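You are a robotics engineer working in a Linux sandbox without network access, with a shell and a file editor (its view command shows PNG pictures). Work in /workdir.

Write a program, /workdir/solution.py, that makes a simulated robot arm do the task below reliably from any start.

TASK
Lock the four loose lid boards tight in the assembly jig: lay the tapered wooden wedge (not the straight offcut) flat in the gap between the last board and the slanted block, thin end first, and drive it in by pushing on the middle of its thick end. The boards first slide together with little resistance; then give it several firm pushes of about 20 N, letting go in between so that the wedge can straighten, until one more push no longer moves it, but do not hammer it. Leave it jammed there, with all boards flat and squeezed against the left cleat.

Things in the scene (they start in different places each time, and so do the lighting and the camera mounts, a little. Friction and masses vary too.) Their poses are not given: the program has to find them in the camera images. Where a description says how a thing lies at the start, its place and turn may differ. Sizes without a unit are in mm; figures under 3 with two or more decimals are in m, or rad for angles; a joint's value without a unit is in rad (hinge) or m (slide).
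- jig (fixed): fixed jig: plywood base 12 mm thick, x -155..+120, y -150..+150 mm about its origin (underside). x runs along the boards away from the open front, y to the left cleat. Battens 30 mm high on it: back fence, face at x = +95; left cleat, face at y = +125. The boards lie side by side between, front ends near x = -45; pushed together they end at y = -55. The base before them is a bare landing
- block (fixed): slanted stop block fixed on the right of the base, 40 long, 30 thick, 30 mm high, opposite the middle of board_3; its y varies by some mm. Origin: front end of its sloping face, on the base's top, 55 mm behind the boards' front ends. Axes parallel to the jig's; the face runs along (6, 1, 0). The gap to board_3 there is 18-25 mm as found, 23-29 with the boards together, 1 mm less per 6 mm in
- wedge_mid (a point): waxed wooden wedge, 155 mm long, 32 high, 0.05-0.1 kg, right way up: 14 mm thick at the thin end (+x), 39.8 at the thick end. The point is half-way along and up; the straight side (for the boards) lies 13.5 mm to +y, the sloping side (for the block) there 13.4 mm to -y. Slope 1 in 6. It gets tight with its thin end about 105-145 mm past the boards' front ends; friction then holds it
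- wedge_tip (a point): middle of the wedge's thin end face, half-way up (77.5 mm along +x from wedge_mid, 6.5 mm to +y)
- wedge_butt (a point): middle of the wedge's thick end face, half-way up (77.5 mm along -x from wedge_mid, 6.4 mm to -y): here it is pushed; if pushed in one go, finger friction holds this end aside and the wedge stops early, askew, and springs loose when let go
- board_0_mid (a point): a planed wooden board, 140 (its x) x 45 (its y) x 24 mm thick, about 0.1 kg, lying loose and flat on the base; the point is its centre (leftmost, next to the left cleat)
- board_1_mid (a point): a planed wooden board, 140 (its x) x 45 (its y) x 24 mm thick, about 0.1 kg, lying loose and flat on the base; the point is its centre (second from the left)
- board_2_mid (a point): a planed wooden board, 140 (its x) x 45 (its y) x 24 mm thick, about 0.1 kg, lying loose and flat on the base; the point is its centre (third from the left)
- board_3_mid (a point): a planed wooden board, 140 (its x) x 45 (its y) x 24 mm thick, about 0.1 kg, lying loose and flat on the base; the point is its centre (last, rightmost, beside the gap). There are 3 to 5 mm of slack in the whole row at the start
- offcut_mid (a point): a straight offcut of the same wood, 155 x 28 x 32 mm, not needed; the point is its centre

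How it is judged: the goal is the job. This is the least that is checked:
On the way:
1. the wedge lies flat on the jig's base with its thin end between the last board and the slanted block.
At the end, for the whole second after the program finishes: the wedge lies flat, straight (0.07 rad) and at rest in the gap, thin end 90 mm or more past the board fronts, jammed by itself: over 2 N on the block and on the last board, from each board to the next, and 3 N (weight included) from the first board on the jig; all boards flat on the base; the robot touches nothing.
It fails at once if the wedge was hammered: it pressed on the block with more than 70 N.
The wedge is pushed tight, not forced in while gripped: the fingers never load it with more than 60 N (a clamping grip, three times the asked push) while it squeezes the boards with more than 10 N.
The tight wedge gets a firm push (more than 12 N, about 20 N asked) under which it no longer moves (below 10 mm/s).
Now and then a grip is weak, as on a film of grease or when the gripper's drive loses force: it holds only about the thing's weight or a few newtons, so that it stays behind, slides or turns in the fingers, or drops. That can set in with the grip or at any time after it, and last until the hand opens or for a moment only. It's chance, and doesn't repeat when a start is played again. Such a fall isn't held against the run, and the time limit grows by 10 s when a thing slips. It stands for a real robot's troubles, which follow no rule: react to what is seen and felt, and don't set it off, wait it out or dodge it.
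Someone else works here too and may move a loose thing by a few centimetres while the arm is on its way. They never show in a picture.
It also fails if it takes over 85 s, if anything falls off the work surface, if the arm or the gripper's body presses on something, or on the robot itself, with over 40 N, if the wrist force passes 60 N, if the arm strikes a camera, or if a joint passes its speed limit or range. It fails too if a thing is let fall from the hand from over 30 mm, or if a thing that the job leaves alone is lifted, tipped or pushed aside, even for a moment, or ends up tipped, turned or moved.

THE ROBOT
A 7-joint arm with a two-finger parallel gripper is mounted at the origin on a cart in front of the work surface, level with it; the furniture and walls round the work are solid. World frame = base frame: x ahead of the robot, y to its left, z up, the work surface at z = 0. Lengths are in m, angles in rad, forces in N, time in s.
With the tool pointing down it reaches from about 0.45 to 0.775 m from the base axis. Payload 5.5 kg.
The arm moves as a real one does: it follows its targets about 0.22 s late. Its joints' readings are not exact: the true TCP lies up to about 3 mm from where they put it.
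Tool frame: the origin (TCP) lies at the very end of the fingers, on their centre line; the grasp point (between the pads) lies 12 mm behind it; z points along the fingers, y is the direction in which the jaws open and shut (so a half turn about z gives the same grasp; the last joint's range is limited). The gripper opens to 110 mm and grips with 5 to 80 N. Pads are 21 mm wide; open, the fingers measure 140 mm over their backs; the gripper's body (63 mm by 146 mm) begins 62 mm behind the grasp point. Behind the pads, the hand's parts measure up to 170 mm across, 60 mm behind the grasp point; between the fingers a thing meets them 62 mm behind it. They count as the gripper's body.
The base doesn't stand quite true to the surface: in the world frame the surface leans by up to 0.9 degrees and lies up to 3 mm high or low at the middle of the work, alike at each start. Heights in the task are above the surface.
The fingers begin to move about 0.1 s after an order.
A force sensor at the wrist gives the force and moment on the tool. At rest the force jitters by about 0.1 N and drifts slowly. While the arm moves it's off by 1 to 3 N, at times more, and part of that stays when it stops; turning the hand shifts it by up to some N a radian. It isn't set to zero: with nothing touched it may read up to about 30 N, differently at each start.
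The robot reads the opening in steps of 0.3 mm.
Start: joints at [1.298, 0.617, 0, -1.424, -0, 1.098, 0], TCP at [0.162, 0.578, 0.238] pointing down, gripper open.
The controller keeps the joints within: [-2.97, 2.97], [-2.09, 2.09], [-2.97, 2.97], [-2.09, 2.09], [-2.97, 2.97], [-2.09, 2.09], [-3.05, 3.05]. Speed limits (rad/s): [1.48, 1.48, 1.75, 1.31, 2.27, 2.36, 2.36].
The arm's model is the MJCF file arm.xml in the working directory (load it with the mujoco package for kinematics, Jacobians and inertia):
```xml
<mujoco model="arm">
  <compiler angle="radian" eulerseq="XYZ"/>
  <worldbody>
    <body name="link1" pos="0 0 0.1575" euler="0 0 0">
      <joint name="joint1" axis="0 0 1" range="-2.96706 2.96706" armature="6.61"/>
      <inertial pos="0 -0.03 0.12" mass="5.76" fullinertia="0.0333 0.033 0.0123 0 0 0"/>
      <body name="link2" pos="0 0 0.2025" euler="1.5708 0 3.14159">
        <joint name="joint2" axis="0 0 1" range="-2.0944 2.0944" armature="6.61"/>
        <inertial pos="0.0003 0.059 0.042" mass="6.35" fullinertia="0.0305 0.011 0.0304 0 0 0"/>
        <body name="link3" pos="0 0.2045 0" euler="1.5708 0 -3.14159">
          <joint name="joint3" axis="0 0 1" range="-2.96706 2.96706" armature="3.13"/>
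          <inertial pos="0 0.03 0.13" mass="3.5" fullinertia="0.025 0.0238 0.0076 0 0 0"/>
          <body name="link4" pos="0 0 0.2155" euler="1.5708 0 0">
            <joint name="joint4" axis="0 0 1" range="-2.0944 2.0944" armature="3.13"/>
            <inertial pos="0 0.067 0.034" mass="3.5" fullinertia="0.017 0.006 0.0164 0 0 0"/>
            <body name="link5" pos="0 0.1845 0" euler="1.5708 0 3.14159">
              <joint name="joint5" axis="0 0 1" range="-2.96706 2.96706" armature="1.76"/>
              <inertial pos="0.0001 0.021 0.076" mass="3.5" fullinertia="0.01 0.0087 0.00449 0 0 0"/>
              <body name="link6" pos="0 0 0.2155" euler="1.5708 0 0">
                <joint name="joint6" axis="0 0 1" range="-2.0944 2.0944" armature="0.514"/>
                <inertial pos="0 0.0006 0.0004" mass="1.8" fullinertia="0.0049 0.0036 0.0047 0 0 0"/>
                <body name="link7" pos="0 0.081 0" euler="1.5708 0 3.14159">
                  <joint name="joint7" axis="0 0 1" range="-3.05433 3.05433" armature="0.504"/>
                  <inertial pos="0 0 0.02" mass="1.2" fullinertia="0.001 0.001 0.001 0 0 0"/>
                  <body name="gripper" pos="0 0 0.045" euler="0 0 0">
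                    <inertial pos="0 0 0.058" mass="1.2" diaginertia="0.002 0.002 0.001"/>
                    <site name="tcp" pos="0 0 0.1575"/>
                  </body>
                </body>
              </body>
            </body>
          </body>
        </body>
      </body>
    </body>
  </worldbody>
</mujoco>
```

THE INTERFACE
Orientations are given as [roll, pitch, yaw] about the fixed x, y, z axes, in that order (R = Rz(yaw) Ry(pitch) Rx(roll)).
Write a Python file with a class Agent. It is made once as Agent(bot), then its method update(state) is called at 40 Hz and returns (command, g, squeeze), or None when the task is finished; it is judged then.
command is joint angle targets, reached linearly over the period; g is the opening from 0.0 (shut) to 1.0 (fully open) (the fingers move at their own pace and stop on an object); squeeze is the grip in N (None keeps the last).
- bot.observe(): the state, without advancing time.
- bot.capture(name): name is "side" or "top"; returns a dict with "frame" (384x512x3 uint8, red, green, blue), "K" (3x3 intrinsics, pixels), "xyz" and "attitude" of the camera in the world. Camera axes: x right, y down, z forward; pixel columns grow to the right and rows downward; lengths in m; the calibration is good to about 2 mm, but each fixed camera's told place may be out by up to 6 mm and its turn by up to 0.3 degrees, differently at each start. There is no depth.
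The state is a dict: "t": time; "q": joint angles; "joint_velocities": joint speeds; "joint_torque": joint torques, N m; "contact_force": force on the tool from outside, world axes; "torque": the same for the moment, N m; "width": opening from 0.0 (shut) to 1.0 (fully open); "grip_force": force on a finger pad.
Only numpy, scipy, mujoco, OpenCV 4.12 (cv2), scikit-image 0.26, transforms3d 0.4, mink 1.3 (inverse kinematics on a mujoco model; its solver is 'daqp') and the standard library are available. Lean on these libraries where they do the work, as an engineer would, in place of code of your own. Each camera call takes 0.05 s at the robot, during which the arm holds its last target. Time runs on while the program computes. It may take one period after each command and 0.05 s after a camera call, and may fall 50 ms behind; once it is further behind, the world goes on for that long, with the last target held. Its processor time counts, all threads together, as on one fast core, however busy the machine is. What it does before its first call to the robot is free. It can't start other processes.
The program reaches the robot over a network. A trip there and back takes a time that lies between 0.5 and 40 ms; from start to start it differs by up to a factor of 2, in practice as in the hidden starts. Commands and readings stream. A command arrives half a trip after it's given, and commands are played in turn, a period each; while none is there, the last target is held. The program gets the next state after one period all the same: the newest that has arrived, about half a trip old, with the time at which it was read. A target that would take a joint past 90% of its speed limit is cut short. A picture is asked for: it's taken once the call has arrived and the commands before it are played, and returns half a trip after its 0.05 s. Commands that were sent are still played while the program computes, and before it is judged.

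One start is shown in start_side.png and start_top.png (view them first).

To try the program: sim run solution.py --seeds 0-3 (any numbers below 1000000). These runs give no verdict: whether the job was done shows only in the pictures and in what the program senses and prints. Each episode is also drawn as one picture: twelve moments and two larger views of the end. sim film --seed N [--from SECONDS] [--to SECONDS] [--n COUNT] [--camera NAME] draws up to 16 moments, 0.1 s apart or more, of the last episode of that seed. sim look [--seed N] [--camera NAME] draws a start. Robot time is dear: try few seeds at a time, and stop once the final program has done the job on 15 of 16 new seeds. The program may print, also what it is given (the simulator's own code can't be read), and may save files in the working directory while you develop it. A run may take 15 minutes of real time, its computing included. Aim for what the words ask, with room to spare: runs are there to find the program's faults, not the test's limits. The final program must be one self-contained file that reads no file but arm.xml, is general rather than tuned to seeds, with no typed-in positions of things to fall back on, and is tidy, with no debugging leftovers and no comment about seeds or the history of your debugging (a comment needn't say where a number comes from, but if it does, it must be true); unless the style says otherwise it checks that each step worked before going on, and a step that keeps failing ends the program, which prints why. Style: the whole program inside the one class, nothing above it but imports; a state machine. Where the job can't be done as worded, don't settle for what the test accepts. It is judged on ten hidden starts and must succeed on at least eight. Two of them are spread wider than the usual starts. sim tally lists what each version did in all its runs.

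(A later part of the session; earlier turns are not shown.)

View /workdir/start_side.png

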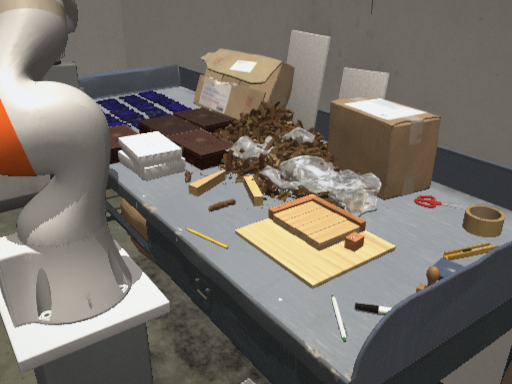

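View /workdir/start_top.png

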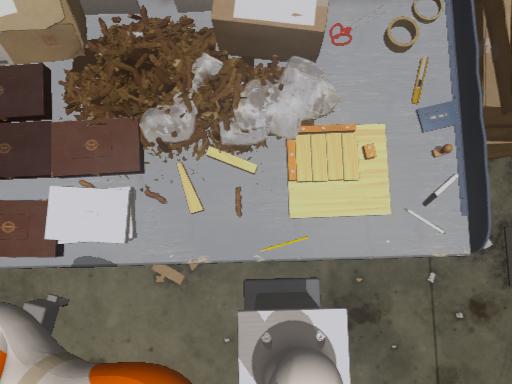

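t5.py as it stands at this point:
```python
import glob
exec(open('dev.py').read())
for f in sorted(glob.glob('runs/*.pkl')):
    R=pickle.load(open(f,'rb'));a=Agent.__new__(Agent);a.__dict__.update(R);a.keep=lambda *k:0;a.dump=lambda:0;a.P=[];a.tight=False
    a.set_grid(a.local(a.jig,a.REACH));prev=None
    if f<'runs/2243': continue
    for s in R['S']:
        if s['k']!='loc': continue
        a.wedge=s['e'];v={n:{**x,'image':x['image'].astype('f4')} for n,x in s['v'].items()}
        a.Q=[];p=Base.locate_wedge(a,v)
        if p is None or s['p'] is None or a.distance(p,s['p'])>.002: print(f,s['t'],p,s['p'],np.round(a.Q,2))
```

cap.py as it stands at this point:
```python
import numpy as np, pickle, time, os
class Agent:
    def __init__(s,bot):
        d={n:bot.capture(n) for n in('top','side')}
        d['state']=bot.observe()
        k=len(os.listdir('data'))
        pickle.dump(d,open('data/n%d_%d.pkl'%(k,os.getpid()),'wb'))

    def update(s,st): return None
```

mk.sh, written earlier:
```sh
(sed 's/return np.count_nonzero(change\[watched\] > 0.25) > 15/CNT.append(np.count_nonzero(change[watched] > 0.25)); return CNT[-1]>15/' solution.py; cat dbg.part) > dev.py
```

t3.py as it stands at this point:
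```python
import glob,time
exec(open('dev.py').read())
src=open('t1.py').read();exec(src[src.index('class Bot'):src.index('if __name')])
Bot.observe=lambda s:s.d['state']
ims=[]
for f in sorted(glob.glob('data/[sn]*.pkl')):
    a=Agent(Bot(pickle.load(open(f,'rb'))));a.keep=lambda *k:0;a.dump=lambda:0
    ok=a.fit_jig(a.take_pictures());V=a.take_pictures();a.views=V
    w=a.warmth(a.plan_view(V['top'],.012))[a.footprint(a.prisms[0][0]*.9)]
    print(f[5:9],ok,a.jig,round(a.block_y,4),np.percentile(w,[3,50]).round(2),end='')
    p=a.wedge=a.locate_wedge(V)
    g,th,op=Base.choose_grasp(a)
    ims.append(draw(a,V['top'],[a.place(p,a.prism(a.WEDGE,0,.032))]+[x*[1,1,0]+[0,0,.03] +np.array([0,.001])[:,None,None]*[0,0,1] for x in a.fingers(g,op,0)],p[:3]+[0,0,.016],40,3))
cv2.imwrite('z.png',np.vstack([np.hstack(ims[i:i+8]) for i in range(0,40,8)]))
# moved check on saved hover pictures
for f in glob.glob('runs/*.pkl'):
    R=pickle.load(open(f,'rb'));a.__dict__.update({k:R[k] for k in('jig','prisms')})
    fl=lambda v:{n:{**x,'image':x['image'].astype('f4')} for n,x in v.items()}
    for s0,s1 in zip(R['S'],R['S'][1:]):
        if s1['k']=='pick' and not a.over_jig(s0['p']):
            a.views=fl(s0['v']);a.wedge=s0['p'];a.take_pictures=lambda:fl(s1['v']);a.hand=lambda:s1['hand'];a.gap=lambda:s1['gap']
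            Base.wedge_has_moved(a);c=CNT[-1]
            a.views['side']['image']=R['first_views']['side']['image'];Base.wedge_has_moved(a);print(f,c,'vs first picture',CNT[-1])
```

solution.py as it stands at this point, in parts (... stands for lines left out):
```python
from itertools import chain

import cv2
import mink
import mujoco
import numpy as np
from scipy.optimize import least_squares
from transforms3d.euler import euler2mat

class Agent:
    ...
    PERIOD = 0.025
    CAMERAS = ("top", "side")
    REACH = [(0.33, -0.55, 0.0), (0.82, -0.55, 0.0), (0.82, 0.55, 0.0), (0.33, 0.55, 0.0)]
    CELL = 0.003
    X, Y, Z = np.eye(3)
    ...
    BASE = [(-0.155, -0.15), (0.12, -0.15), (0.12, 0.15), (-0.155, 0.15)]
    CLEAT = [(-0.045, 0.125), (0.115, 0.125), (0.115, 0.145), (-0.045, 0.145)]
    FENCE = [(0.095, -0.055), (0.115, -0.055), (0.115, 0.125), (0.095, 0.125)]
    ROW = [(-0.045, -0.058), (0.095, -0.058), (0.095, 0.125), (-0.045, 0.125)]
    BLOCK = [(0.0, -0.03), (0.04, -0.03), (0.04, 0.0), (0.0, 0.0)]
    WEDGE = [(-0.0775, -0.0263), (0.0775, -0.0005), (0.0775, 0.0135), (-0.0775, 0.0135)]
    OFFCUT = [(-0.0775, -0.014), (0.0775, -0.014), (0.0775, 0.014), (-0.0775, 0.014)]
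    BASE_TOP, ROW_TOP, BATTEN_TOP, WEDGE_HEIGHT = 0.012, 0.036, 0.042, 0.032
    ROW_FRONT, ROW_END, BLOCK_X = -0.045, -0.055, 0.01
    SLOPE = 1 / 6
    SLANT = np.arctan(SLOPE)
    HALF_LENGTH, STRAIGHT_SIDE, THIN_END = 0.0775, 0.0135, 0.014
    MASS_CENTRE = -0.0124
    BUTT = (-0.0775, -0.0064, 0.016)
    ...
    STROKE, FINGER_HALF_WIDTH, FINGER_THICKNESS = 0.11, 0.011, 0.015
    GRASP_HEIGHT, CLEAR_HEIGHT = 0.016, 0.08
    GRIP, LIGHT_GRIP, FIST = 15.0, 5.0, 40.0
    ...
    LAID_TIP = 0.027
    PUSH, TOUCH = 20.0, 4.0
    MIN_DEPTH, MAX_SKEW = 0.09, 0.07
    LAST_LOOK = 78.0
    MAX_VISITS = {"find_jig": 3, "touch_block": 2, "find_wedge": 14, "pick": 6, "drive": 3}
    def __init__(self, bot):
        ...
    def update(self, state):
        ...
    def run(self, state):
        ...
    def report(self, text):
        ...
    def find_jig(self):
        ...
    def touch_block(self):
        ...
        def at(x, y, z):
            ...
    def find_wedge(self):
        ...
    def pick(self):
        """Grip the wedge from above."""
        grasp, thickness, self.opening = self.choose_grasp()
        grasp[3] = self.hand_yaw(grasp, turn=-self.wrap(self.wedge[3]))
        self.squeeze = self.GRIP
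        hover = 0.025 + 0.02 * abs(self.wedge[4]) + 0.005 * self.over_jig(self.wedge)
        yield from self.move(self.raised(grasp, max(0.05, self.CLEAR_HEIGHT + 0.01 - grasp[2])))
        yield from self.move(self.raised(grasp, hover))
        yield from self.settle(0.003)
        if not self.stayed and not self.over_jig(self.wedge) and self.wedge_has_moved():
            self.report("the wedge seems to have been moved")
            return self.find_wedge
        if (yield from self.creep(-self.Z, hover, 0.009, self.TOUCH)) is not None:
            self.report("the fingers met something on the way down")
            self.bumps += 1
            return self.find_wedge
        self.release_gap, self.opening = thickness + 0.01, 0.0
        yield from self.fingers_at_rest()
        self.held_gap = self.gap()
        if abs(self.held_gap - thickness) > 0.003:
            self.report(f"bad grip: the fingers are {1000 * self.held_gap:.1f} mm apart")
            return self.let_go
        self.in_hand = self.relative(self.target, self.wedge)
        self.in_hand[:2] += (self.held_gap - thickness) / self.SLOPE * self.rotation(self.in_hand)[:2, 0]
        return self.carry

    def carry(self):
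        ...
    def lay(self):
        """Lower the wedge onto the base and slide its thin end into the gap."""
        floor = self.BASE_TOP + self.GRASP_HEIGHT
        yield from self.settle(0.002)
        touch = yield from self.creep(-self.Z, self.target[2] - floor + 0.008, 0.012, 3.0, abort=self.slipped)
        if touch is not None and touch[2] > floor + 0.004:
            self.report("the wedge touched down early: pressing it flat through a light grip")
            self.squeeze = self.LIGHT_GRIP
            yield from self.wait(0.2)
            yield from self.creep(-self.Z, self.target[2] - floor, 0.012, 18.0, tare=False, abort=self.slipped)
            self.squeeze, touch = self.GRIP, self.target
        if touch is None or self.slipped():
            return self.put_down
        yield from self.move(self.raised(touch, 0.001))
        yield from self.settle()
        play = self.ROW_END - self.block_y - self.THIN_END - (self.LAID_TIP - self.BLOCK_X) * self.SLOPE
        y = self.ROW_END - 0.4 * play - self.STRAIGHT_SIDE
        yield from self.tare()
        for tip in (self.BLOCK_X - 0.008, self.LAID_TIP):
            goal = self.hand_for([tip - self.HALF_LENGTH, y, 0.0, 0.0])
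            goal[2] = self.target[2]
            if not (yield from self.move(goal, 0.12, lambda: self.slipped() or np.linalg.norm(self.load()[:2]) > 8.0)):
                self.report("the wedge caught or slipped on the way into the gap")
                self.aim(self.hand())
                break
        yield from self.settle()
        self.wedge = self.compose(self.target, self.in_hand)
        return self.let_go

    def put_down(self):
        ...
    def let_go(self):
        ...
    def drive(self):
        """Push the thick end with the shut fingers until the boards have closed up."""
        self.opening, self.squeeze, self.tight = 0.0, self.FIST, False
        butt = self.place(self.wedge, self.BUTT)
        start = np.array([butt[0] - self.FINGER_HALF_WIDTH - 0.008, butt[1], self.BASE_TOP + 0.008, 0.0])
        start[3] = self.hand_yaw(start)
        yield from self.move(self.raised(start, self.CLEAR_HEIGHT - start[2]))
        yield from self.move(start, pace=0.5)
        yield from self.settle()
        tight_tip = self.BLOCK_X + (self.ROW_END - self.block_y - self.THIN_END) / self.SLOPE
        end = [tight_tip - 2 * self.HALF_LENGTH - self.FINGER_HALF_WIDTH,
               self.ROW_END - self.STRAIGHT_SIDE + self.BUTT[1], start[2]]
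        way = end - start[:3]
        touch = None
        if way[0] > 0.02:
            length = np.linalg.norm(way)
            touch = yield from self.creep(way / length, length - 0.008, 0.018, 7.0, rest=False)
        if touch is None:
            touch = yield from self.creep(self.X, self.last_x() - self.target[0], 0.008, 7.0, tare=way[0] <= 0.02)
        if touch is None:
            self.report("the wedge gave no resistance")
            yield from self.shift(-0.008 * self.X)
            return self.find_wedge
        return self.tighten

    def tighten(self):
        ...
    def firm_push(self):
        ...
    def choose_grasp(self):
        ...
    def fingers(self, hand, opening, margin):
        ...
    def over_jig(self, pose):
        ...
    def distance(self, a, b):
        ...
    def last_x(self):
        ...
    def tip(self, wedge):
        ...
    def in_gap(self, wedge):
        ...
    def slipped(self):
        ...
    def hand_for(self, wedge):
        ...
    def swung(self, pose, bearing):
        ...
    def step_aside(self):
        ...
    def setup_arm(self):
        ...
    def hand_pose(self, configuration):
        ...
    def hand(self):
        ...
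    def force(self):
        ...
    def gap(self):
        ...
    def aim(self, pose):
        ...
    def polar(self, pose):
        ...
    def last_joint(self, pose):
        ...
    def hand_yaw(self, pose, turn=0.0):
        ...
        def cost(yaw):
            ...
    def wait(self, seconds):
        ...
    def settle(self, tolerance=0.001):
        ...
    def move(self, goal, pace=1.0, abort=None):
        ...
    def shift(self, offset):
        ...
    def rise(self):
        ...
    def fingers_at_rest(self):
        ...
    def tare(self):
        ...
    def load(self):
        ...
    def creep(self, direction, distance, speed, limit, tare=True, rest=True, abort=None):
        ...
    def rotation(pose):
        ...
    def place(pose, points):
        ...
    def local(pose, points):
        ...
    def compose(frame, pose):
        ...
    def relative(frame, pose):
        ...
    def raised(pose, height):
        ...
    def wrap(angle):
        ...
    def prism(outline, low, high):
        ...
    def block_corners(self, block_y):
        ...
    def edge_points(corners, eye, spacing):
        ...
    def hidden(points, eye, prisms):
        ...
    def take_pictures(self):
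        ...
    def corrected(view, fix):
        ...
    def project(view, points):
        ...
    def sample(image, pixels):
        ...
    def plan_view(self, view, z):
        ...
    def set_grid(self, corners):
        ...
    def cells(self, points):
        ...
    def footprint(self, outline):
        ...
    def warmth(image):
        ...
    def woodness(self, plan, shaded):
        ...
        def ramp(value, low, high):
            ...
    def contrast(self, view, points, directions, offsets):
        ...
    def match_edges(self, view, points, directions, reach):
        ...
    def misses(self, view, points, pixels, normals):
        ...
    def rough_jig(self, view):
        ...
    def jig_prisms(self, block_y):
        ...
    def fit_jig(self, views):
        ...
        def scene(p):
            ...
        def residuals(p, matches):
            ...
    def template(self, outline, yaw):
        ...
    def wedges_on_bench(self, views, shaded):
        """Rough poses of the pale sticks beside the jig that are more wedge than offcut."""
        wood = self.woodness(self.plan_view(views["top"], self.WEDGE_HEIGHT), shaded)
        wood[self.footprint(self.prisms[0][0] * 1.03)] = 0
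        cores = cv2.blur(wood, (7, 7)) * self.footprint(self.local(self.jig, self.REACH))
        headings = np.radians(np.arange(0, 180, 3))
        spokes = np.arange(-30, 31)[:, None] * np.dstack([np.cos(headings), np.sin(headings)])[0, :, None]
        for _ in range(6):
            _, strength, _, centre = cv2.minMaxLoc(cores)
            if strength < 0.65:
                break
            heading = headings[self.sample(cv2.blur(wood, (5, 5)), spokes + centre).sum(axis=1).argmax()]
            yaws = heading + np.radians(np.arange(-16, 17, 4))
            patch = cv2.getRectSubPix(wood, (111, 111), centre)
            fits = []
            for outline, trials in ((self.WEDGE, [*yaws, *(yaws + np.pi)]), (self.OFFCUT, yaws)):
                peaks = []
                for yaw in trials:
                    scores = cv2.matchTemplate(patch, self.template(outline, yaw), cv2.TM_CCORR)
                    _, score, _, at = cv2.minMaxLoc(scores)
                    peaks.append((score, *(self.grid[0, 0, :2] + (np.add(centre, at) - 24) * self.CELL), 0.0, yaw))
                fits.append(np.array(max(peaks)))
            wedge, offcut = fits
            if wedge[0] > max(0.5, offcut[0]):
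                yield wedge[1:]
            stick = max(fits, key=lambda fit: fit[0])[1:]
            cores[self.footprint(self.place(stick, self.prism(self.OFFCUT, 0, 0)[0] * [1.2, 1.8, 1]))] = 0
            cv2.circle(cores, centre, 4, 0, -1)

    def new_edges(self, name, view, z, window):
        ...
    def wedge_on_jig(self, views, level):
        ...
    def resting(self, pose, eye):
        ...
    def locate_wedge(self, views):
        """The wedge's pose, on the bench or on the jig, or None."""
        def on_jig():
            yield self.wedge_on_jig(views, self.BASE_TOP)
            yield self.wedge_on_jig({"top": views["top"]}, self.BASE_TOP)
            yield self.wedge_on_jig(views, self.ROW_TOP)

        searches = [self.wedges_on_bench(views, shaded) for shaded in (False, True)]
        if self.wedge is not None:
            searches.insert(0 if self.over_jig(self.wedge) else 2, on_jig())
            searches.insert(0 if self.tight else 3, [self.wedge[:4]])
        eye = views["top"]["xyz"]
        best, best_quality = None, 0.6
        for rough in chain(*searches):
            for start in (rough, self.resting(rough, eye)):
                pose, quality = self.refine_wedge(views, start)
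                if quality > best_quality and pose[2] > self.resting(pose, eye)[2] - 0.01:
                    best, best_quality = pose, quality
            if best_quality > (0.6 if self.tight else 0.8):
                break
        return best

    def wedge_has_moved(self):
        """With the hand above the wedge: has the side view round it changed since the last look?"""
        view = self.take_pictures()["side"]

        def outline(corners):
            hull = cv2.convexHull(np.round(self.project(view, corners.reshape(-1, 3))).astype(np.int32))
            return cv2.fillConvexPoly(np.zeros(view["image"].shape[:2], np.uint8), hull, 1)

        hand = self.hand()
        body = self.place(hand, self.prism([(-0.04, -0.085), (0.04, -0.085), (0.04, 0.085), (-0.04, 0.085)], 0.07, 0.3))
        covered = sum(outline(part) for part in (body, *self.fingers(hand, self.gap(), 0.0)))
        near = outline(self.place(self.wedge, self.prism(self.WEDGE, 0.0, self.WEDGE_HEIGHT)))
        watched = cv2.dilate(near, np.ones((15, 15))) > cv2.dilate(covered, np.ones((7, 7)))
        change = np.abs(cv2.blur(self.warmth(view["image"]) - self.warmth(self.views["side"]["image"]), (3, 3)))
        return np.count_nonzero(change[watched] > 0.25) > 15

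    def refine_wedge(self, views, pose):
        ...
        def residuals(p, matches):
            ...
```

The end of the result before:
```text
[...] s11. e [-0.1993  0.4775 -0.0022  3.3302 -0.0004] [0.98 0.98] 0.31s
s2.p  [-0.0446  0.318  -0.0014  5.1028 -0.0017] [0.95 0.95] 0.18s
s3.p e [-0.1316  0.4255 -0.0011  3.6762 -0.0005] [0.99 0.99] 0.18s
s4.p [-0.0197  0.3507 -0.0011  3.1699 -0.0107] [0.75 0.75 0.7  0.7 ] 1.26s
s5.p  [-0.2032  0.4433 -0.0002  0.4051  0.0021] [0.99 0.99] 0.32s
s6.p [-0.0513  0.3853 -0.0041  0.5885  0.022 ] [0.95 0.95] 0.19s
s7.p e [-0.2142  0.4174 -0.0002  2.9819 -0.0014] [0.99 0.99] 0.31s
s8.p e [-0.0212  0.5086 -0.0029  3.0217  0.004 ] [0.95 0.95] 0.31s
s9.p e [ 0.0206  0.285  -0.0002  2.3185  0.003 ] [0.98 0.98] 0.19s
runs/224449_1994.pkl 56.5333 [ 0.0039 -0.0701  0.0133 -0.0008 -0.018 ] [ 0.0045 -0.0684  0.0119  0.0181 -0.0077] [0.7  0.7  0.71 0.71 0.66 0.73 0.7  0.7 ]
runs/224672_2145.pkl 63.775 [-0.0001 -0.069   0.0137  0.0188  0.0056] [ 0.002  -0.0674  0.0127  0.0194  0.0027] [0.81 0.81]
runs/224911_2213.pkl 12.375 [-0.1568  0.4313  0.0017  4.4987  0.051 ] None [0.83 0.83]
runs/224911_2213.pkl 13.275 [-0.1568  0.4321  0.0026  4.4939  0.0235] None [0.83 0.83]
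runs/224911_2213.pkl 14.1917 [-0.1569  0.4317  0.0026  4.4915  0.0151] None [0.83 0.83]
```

```bash
cd /workdir; python - <<'E'
exec(open('ed.py').read())
rep('"""Rough poses of the pale sticks beside the jig that are more wedge than offcut."""','"""Rough poses of the pale sticks beside the jig that are more wedge than offcut, each with a doubt."""')
rep("yield wedge[1:]","yield wedge[1:], 2 * max(0.0, 0.1 - (wedge[0] - offcut[0]))")
between("        def on_jig():","    def wedge_has_moved",'''        def on_jig(names, level):
            yield self.wedge_on_jig({name: views[name] for name in names}, level), 0.0

        searches = [self.wedges_on_bench(views, shaded) for shaded in (False, True)]
        if self.wedge is not None:
            jig = [on_jig(views, self.BASE_TOP), on_jig(["top"], self.BASE_TOP), on_jig(views, self.ROW_TOP)]
            searches = jig + searches if self.over_jig(self.wedge) else searches + jig
            searches.insert(0 if self.tight else 3, [(self.wedge[:4], 0.0)])
        eye = views["top"]["xyz"]
        best, best_score = None, 0.58
        for search in searches:
            for rough, doubt in search:
                slid = [self.compose(rough, [along, 0.0, 0.0, 0.0]) for along in (-0.012, 0.012)]
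                for start in (rough, self.resting(rough, eye), *slid):
                    pose, quality = self.refine_wedge(views, start)
                    if quality - doubt > best_score and pose[2] > self.resting(pose, eye)[2] - 0.01:
                        best, best_score = pose, quality - doubt
            if best_score > (0.6 if self.tight else 0.8):
                break
        return best

''')
rep("from itertools import chain\n\n","")
rep("abs(self.held_gap - thickness) > 0.003","abs(self.held_gap - thickness) > 0.004")
rep("            goal[2] = self.target[2]\n","            goal[0], goal[2] = min(goal[0], self.last_x() - 0.005), self.target[2]\n")
save()
E
sh mk.sh; sed -i 's/^\( *\)yield wedge\[1:\], /\1print("(%.2f %.2f)"%(wedge[0],offcut[0]),end="");yield wedge[1:], /' dev.py;  OMP_NUM_THREADS=1 python t3.py | head -40 | sed 's/True.*\] -0.0[0-9]* \[[^]]*\]//'; sh mk.sh; python t5.py; sim run cap.py --seeds 300-323 > /dev/null; ls data | wc -l
```

```text
n13_ (0.70 0.69)(0.90 0.70)   locate [-0.1518  0.374   0.0004  5.2612 -0.0032] [0.82 0.82 0.75 0.77 0.94 0.94 0.94 0.94] 0.61s
n14_ (0.89 0.71)   locate [-0.1009  0.3445 -0.0002  5.8816 -0.008 ] [0.94 0.94 0.94 0.71] 0.49s
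n15_ (0.87 0.68)   locate [-0.0125  0.3102 -0.0019  4.3794  0.0044] [0.86 0.86 0.83 0.86] 0.51s
n16_ (0.91 0.72)   locate [-0.0791  0.5359  0.0004  4.9974  0.0031] [0.98 0.98 0.98 0.98] 0.50s
n17_ (0.86 0.71)(0.69 0.65)   locate [-0.1674  0.3581 -0.0001  5.5017 -0.007 ] [0.98 0.98 0.98 0.98 0.73 0.73 0.73 0.73] 0.60s
n18_ (0.88 0.72)   locate [-0.0949  0.2849 -0.      5.438  -0.0008] [0.97 0.97 0.96 0.97] 0.50s
n19_ (0.67 0.59)   locate [-0.0082  0.4554 -0.0003  1.4078  0.0008] [0.93 0.93 0.91 0.92] 0.49s
n20_ (0.85 0.72)   locate [-0.0432  0.3137 -0.0009  2.1057  0.0045] [0.88 0.88 0.9  0.91] 0.49s
n21_ (0.90 0.70)   locate [-0.09    0.3108 -0.      2.6618  0.0114] [0.97 0.97 0.98 0.99] 0.49s
n22_ (0.84 0.68)   locate [-0.0522  0.4133  0.0026  4.6699  0.0023] [0.96 0.96 0.94 0.97] 0.62s
n23_ (0.80 0.72)   locate [0.0423 0.3351 0.0002 1.4435 0.0161] [0.9  0.9  0.91 0.91] 0.49s
n24_ (0.79 0.69)   locate [-0.0534  0.4055 -0.0002  1.7374 -0.0055] [0.93 0.93 0.95 0.95] 0.49s
n25_ (0.89 0.72)   locate [-0.0729  0.4047 -0.001   2.0269 -0.0003] [0.95 0.95 0.84 0.95] 0.49s
n26_ (0.91 0.73)   locate [-0.0025  0.3664  0.0006  0.9701 -0.0076] [1.   1.   0.98 1.  ] 0.49s
n27_ (0.89 0.86)   locate [-0.0546  0.449  -0.0028  0.6531 -0.0075] [0.98 0.98 0.98 0.98] 0.50s
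n28_ (0.89 0.71)   locate [-0.1394  0.3211 -0.0001  5.9391  0.0024] [0.98 0.98 0.74 0.97] 0.49s
n29_ (0.89 0.71)   locate [-0.0998  0.2855 -0.0005  4.9694 -0.0038] [0.98 0.98 0.98 0.98] 0.50s
n30_ (0.91 0.69)   locate [-0.1416  0.3549  0.0007  1.5557 -0.0049] [0.97 0.97 0.95 0.98] 0.50s
n31_ (0.87 0.71)   locate [-0.0702  0.3233 -0.0016  3.4601 -0.0059] [0.99 0.99 0.99 0.99] 0.50s
n32_ (0.85 0.71)   locate [-0.1031  0.3844  0.0015  5.5995 -0.0022] [0.97 0.97 0.75 0.97] 0.51s
n33_ (0.85 0.72)   locate [-0.11    0.4802 -0.0015  3.308  -0.001 ] [0.98 0.98 0.98 0.97] 0.49s
n34_ (0.82 0.67)   locate [-0.0696  0.3972 -0.0025  0.0444  0.0081] [0.98 0.98 0.95 0.97] 0.49s
n35_ (0.87 0.71)   locate [-0.0362  0.4187 -0.0016  3.6878  0.0006] [1. 1. 1. 1.] 0.50s
n36_ (0.88 0.72)   locate [-0.0156  0.3106  0.0025  5.034   0.0011] [0.97 0.97 0.97 0.94] 0.63s
n37_ (0.88 0.69)   locate [ 0.0635  0.3862 -0.002   4.0631 -0.0095] [0.97 0.97 0.97 0.97] 0.50s
n38_ (0.85 0.69)   locate [ 0.0311  0.3876 -0.0029 -0.1803  0.0032] [0.9  0.9  0.88 0.9 ] 0.49s
n39_ (0.82 0.66)   locate [ 0.0035  0.3728 -0.0014  5.3177 -0.0025] [0.94 0.94 0.79 0.95] 0.49s
n40_ (0.84 0.68)   locate [ 0.0322  0.4023 -0.0016  1.672  -0.0007] [0.97 0.97 0.98 0.97] 0.49s
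s0.p (0.88 0.71)   locate [-0.0559  0.4443 -0.0017  1.0122 -0.0007] [0.98 0.98 0.96 0.98] 0.50s
s1.p (0.86 0.71)   locate [ 0.0447  0.315  -0.0008  2.0173 -0.0029] [0.95 0.95 0.96 0.96] 0.50s
s10. (0.83 0.70)   locate [-0.1681  0.4733 -0.0017  3.5687 -0.0032] [0.98 0.98 0.98 0.98] 0.50s
s11. (0.90 0.71)   locate [-0.1993  0.4775 -0.0023  3.3305  0.0003] [0.98 0.98 0.98 0.98] 0.49s
s2.p (0.90 0.70)   locate [-0.0445  0.3179 -0.0014  5.1026 -0.0017] [0.95 0.95 0.94 0.98] 0.50s
s3.p (0.86 0.71)   locate [-0.1316  0.4255 -0.0011  3.6762 -0.0005] [0.99 0.99 0.99 0.99] 0.49s
s4.p (0.70 0.61)   locate [-0.0083  0.3521 -0.0016  3.1539 -0.0105] [0.75 0.75 0.82 0.7 ] 0.50s
s5.p (0.87 0.72)   locate [-0.2032  0.4433 -0.0002  0.4051  0.0021] [0.99 0.99 0.98 0.99] 0.50s
s6.p (0.85 0.72)   locate [-0.0513  0.3853 -0.0041  0.5885  0.022 ] [0.95 0.95 0.95 0.95] 0.51s
s7.p (0.90 0.70)   locate [-0.2142  0.4174 -0.0002  2.9819 -0.0014] [0.99 0.99 0.98 0.98] 0.50s
s8.p (0.88 0.70)   locate [-0.0211  0.5085 -0.0027  3.0229  0.0037] [0.95 0.95 0.98 0.97] 0.50s
s9.p (0.88 0.72)   locate [ 0.0204  0.2852 -0.0002  2.3169  0.0037] [0.98 0.98 0.98 0.98] 0.51s
runs/224356_1908.pkl 51.0667 [-0.0057 -0.0693  0.0121  0.0152  0.0243] [-0.0007 -0.0691  0.0125  0.0038  0.0041] [0.89 0.89 0.92 0.91]
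runs/224449_1994.pkl 56.5333 [ 0.0039 -0.0701  0.0133 -0.0008 -0.018 ] [ 0.0045 -0.0684  0.0119  0.0181 -0.0077] [0.7  0.7  0.54 0.58 0.71 0.71 0.67 0.55 0.66 0.73 0.69 0.67 0.7  0.7  0.49 0.67]
runs/224525_2030.pkl 27.5417 [-0.0543 -0.0751  0.0147  0.0041  0.0105] [-0.0518 -0.0749  0.0146 -0.0039 -0.005 ] [0.82 0.82 0.84 0.84]
runs/224579_2063.pkl 52.9917 [-0.0088 -0.0684  0.0114  6.2822  0.013 ] [-0.0059 -0.0669  0.0111  0.0199  0.0029] [0.79 0.79 0.82 0.72]
runs/224579_2066.pkl 13.9583 [ 0.0216  0.4007 -0.0007  5.317  -0.0232] [ 0.0303  0.3909 -0.001   5.3264 -0.0083] [0.79 0.79 0.82 0.79]
runs/224911_2213.pkl 12.375 [-0.157   0.4322  0.0029  4.4959  0.0174] None [0.83 0.83 0.84 0.84]
runs/224911_2213.pkl 13.275 [-0.1566  0.4312  0.0012  4.4985  0.0588] None [0.83 0.83 0.83 0.85]
runs/224911_2213.pkl 14.1917 [-0.1569  0.4317  0.0026  4.4915  0.0151] None [0.83 0.83 0.83 0.8 ]
65
```

```bash
cd /workdir; python - <<'E'
exec(open('ed.py').read())
rep('''            fits = []
''','''            v, u = np.mgrid[-24:25, -24:25]
            on_stick = np.uint8(np.abs(v * np.cos(heading) - u * np.sin(heading)) < 6)
            fits = []
''')
rep("cv2.minMaxLoc(scores)","cv2.minMaxLoc(scores, on_stick)")
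rep("best, best_score = None, 0.58","best, best_score = None, 0.55")
rep("quality - doubt > best_score and","quality - doubt > best_score + 0.04 and")
rep("self.FINGER_HALF_WIDTH - 0.008, butt[1]","self.FINGER_HALF_WIDTH - 0.014, butt[1]")
save()
E
sh mk.sh; sed -i 's/^\( *\)yield wedge\[1:\], /\1print("(%.2f %.2f)"%(wedge[0],offcut[0]),end="");yield wedge[1:], /' dev.py; sed -i 's/ims\[i:i+8\]) for i in range(0,40,8)/ims[i:i+8]) for i in range(0,64,8)/; /^# moved check/,$d' t3.py; OMP_NUM_THREADS=1 python t3.py | sed 's/True.*\] -0.0[0-9]* \[[^]]*\]//; s/locate \[[^]]*\]//' | paste - - ; sh mk.sh; python t5.py
```

View /workdir/z.png

```text
n13_ (0.70 0.69)(0.90 0.70)    [0.82 0.82 0.75 0.77 0.94 0.94 0.94 0.94] 0.61s	n14_ (0.89 0.71)    [0.94 0.94 0.94 0.71] 0.49s
n15_ (0.87 0.68)    [0.86 0.86 0.83 0.86] 0.51s	n16_ (0.91 0.72)    [0.98 0.98 0.98 0.98] 0.50s
n17_ (0.86 0.71)(0.69 0.65)    [0.98 0.98 0.98 0.98 0.73 0.73 0.73 0.73] 0.62s	n18_ (0.88 0.72)    [0.97 0.97 0.96 0.97] 0.50s
n19_ (0.67 0.59)    [0.93 0.93 0.91 0.92] 0.50s	n20_ (0.85 0.72)    [0.88 0.88 0.9  0.91] 0.54s
n21_ (0.90 0.70)    [0.97 0.97 0.98 0.99] 0.49s	n22_ (0.84 0.68)    [0.96 0.96 0.94 0.97] 0.64s
n23_ (0.80 0.72)    [0.9  0.9  0.91 0.91] 0.49s	n24_ (0.79 0.69)    [0.93 0.93 0.95 0.95] 0.50s
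n25_ (0.89 0.72)    [0.95 0.95 0.84 0.95] 0.52s	n26_ (0.91 0.73)    [1.   1.   0.98 1.  ] 0.51s
n27_ (0.89 0.72)    [0.98 0.98 0.98 0.98] 0.52s	n28_ (0.89 0.71)    [0.98 0.98 0.74 0.97] 0.50s
n29_ (0.89 0.71)    [0.98 0.98 0.98 0.98] 0.50s	n30_ (0.91 0.69)    [0.97 0.97 0.95 0.98] 0.50s
n31_ (0.87 0.71)    [0.99 0.99 0.99 0.99] 0.52s	n32_ (0.85 0.71)    [0.97 0.97 0.75 0.97] 0.51s
n33_ (0.85 0.72)    [0.98 0.98 0.98 0.97] 0.53s	n34_ (0.82 0.67)    [0.98 0.98 0.95 0.97] 0.61s
n35_ (0.87 0.71)    [1. 1. 1. 1.] 0.58s	n36_ (0.88 0.72)    [0.97 0.97 0.97 0.94] 0.79s
n37_ (0.88 0.69)    [0.97 0.97 0.97 0.97] 0.56s	n38_ (0.85 0.69)    [0.9  0.9  0.88 0.9 ] 0.52s
n39_ (0.82 0.66)    [0.94 0.94 0.79 0.95] 0.52s	n40_ (0.84 0.68)    [0.97 0.97 0.98 0.97] 0.52s
n41_ (0.89 0.71)    [0.87 0.87 0.86 0.91] 0.55s	
runs/224579_2063.pkl 52.9917 [-0.0052 -0.0682  0.0122  6.2774 -0.0152] [-0.0059 -0.0669  0.0111  0.0199  0.0029] [0.79 0.79 0.82 0.72 0.8  0.8  0.82 0.77 0.46 0.47 0.5  0.4  0.82 0.82 0.74 0.78]
runs/224579_2066.pkl 13.9583 [ 0.0187  0.4043 -0.0011  5.3143 -0.0272] [ 0.0303  0.3909 -0.001   5.3264 -0.0083] [0.79 0.79 0.82 0.79 0.82 0.82 0.84 0.82]
runs/224672_2145.pkl 63.775 [-0.0001 -0.069   0.0137  0.0188  0.0056] [ 0.002  -0.0674  0.0127  0.0194  0.0027] [0.81 0.81 0.76 0.82]
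runs/224911_2213.pkl 12.375 [-0.1568  0.4313  0.0017  4.4987  0.051 ] None [0.83 0.83 0.84 0.84]
runs/224911_2213.pkl 13.275 [-0.1568  0.4321  0.0026  4.4939  0.0235] None [0.83 0.83 0.83 0.85]
runs/224911_2213.pkl 14.1917 [-0.1569  0.4317  0.0026  4.4915  0.0151] None [0.83 0.83 0.83 0.8 ]
Traceback (most recent call last):
  File "/workdir/t3.py", line 9, in <module>
    w=a.warmth(a.plan_view(V['top'],.012))[a.footprint(a.prisms[0][0]*.9)]
                                                       ^^^^^^^^
AttributeError: 'Agent' object has no attribute 'prisms'. Did you mean: 'prism'?
```

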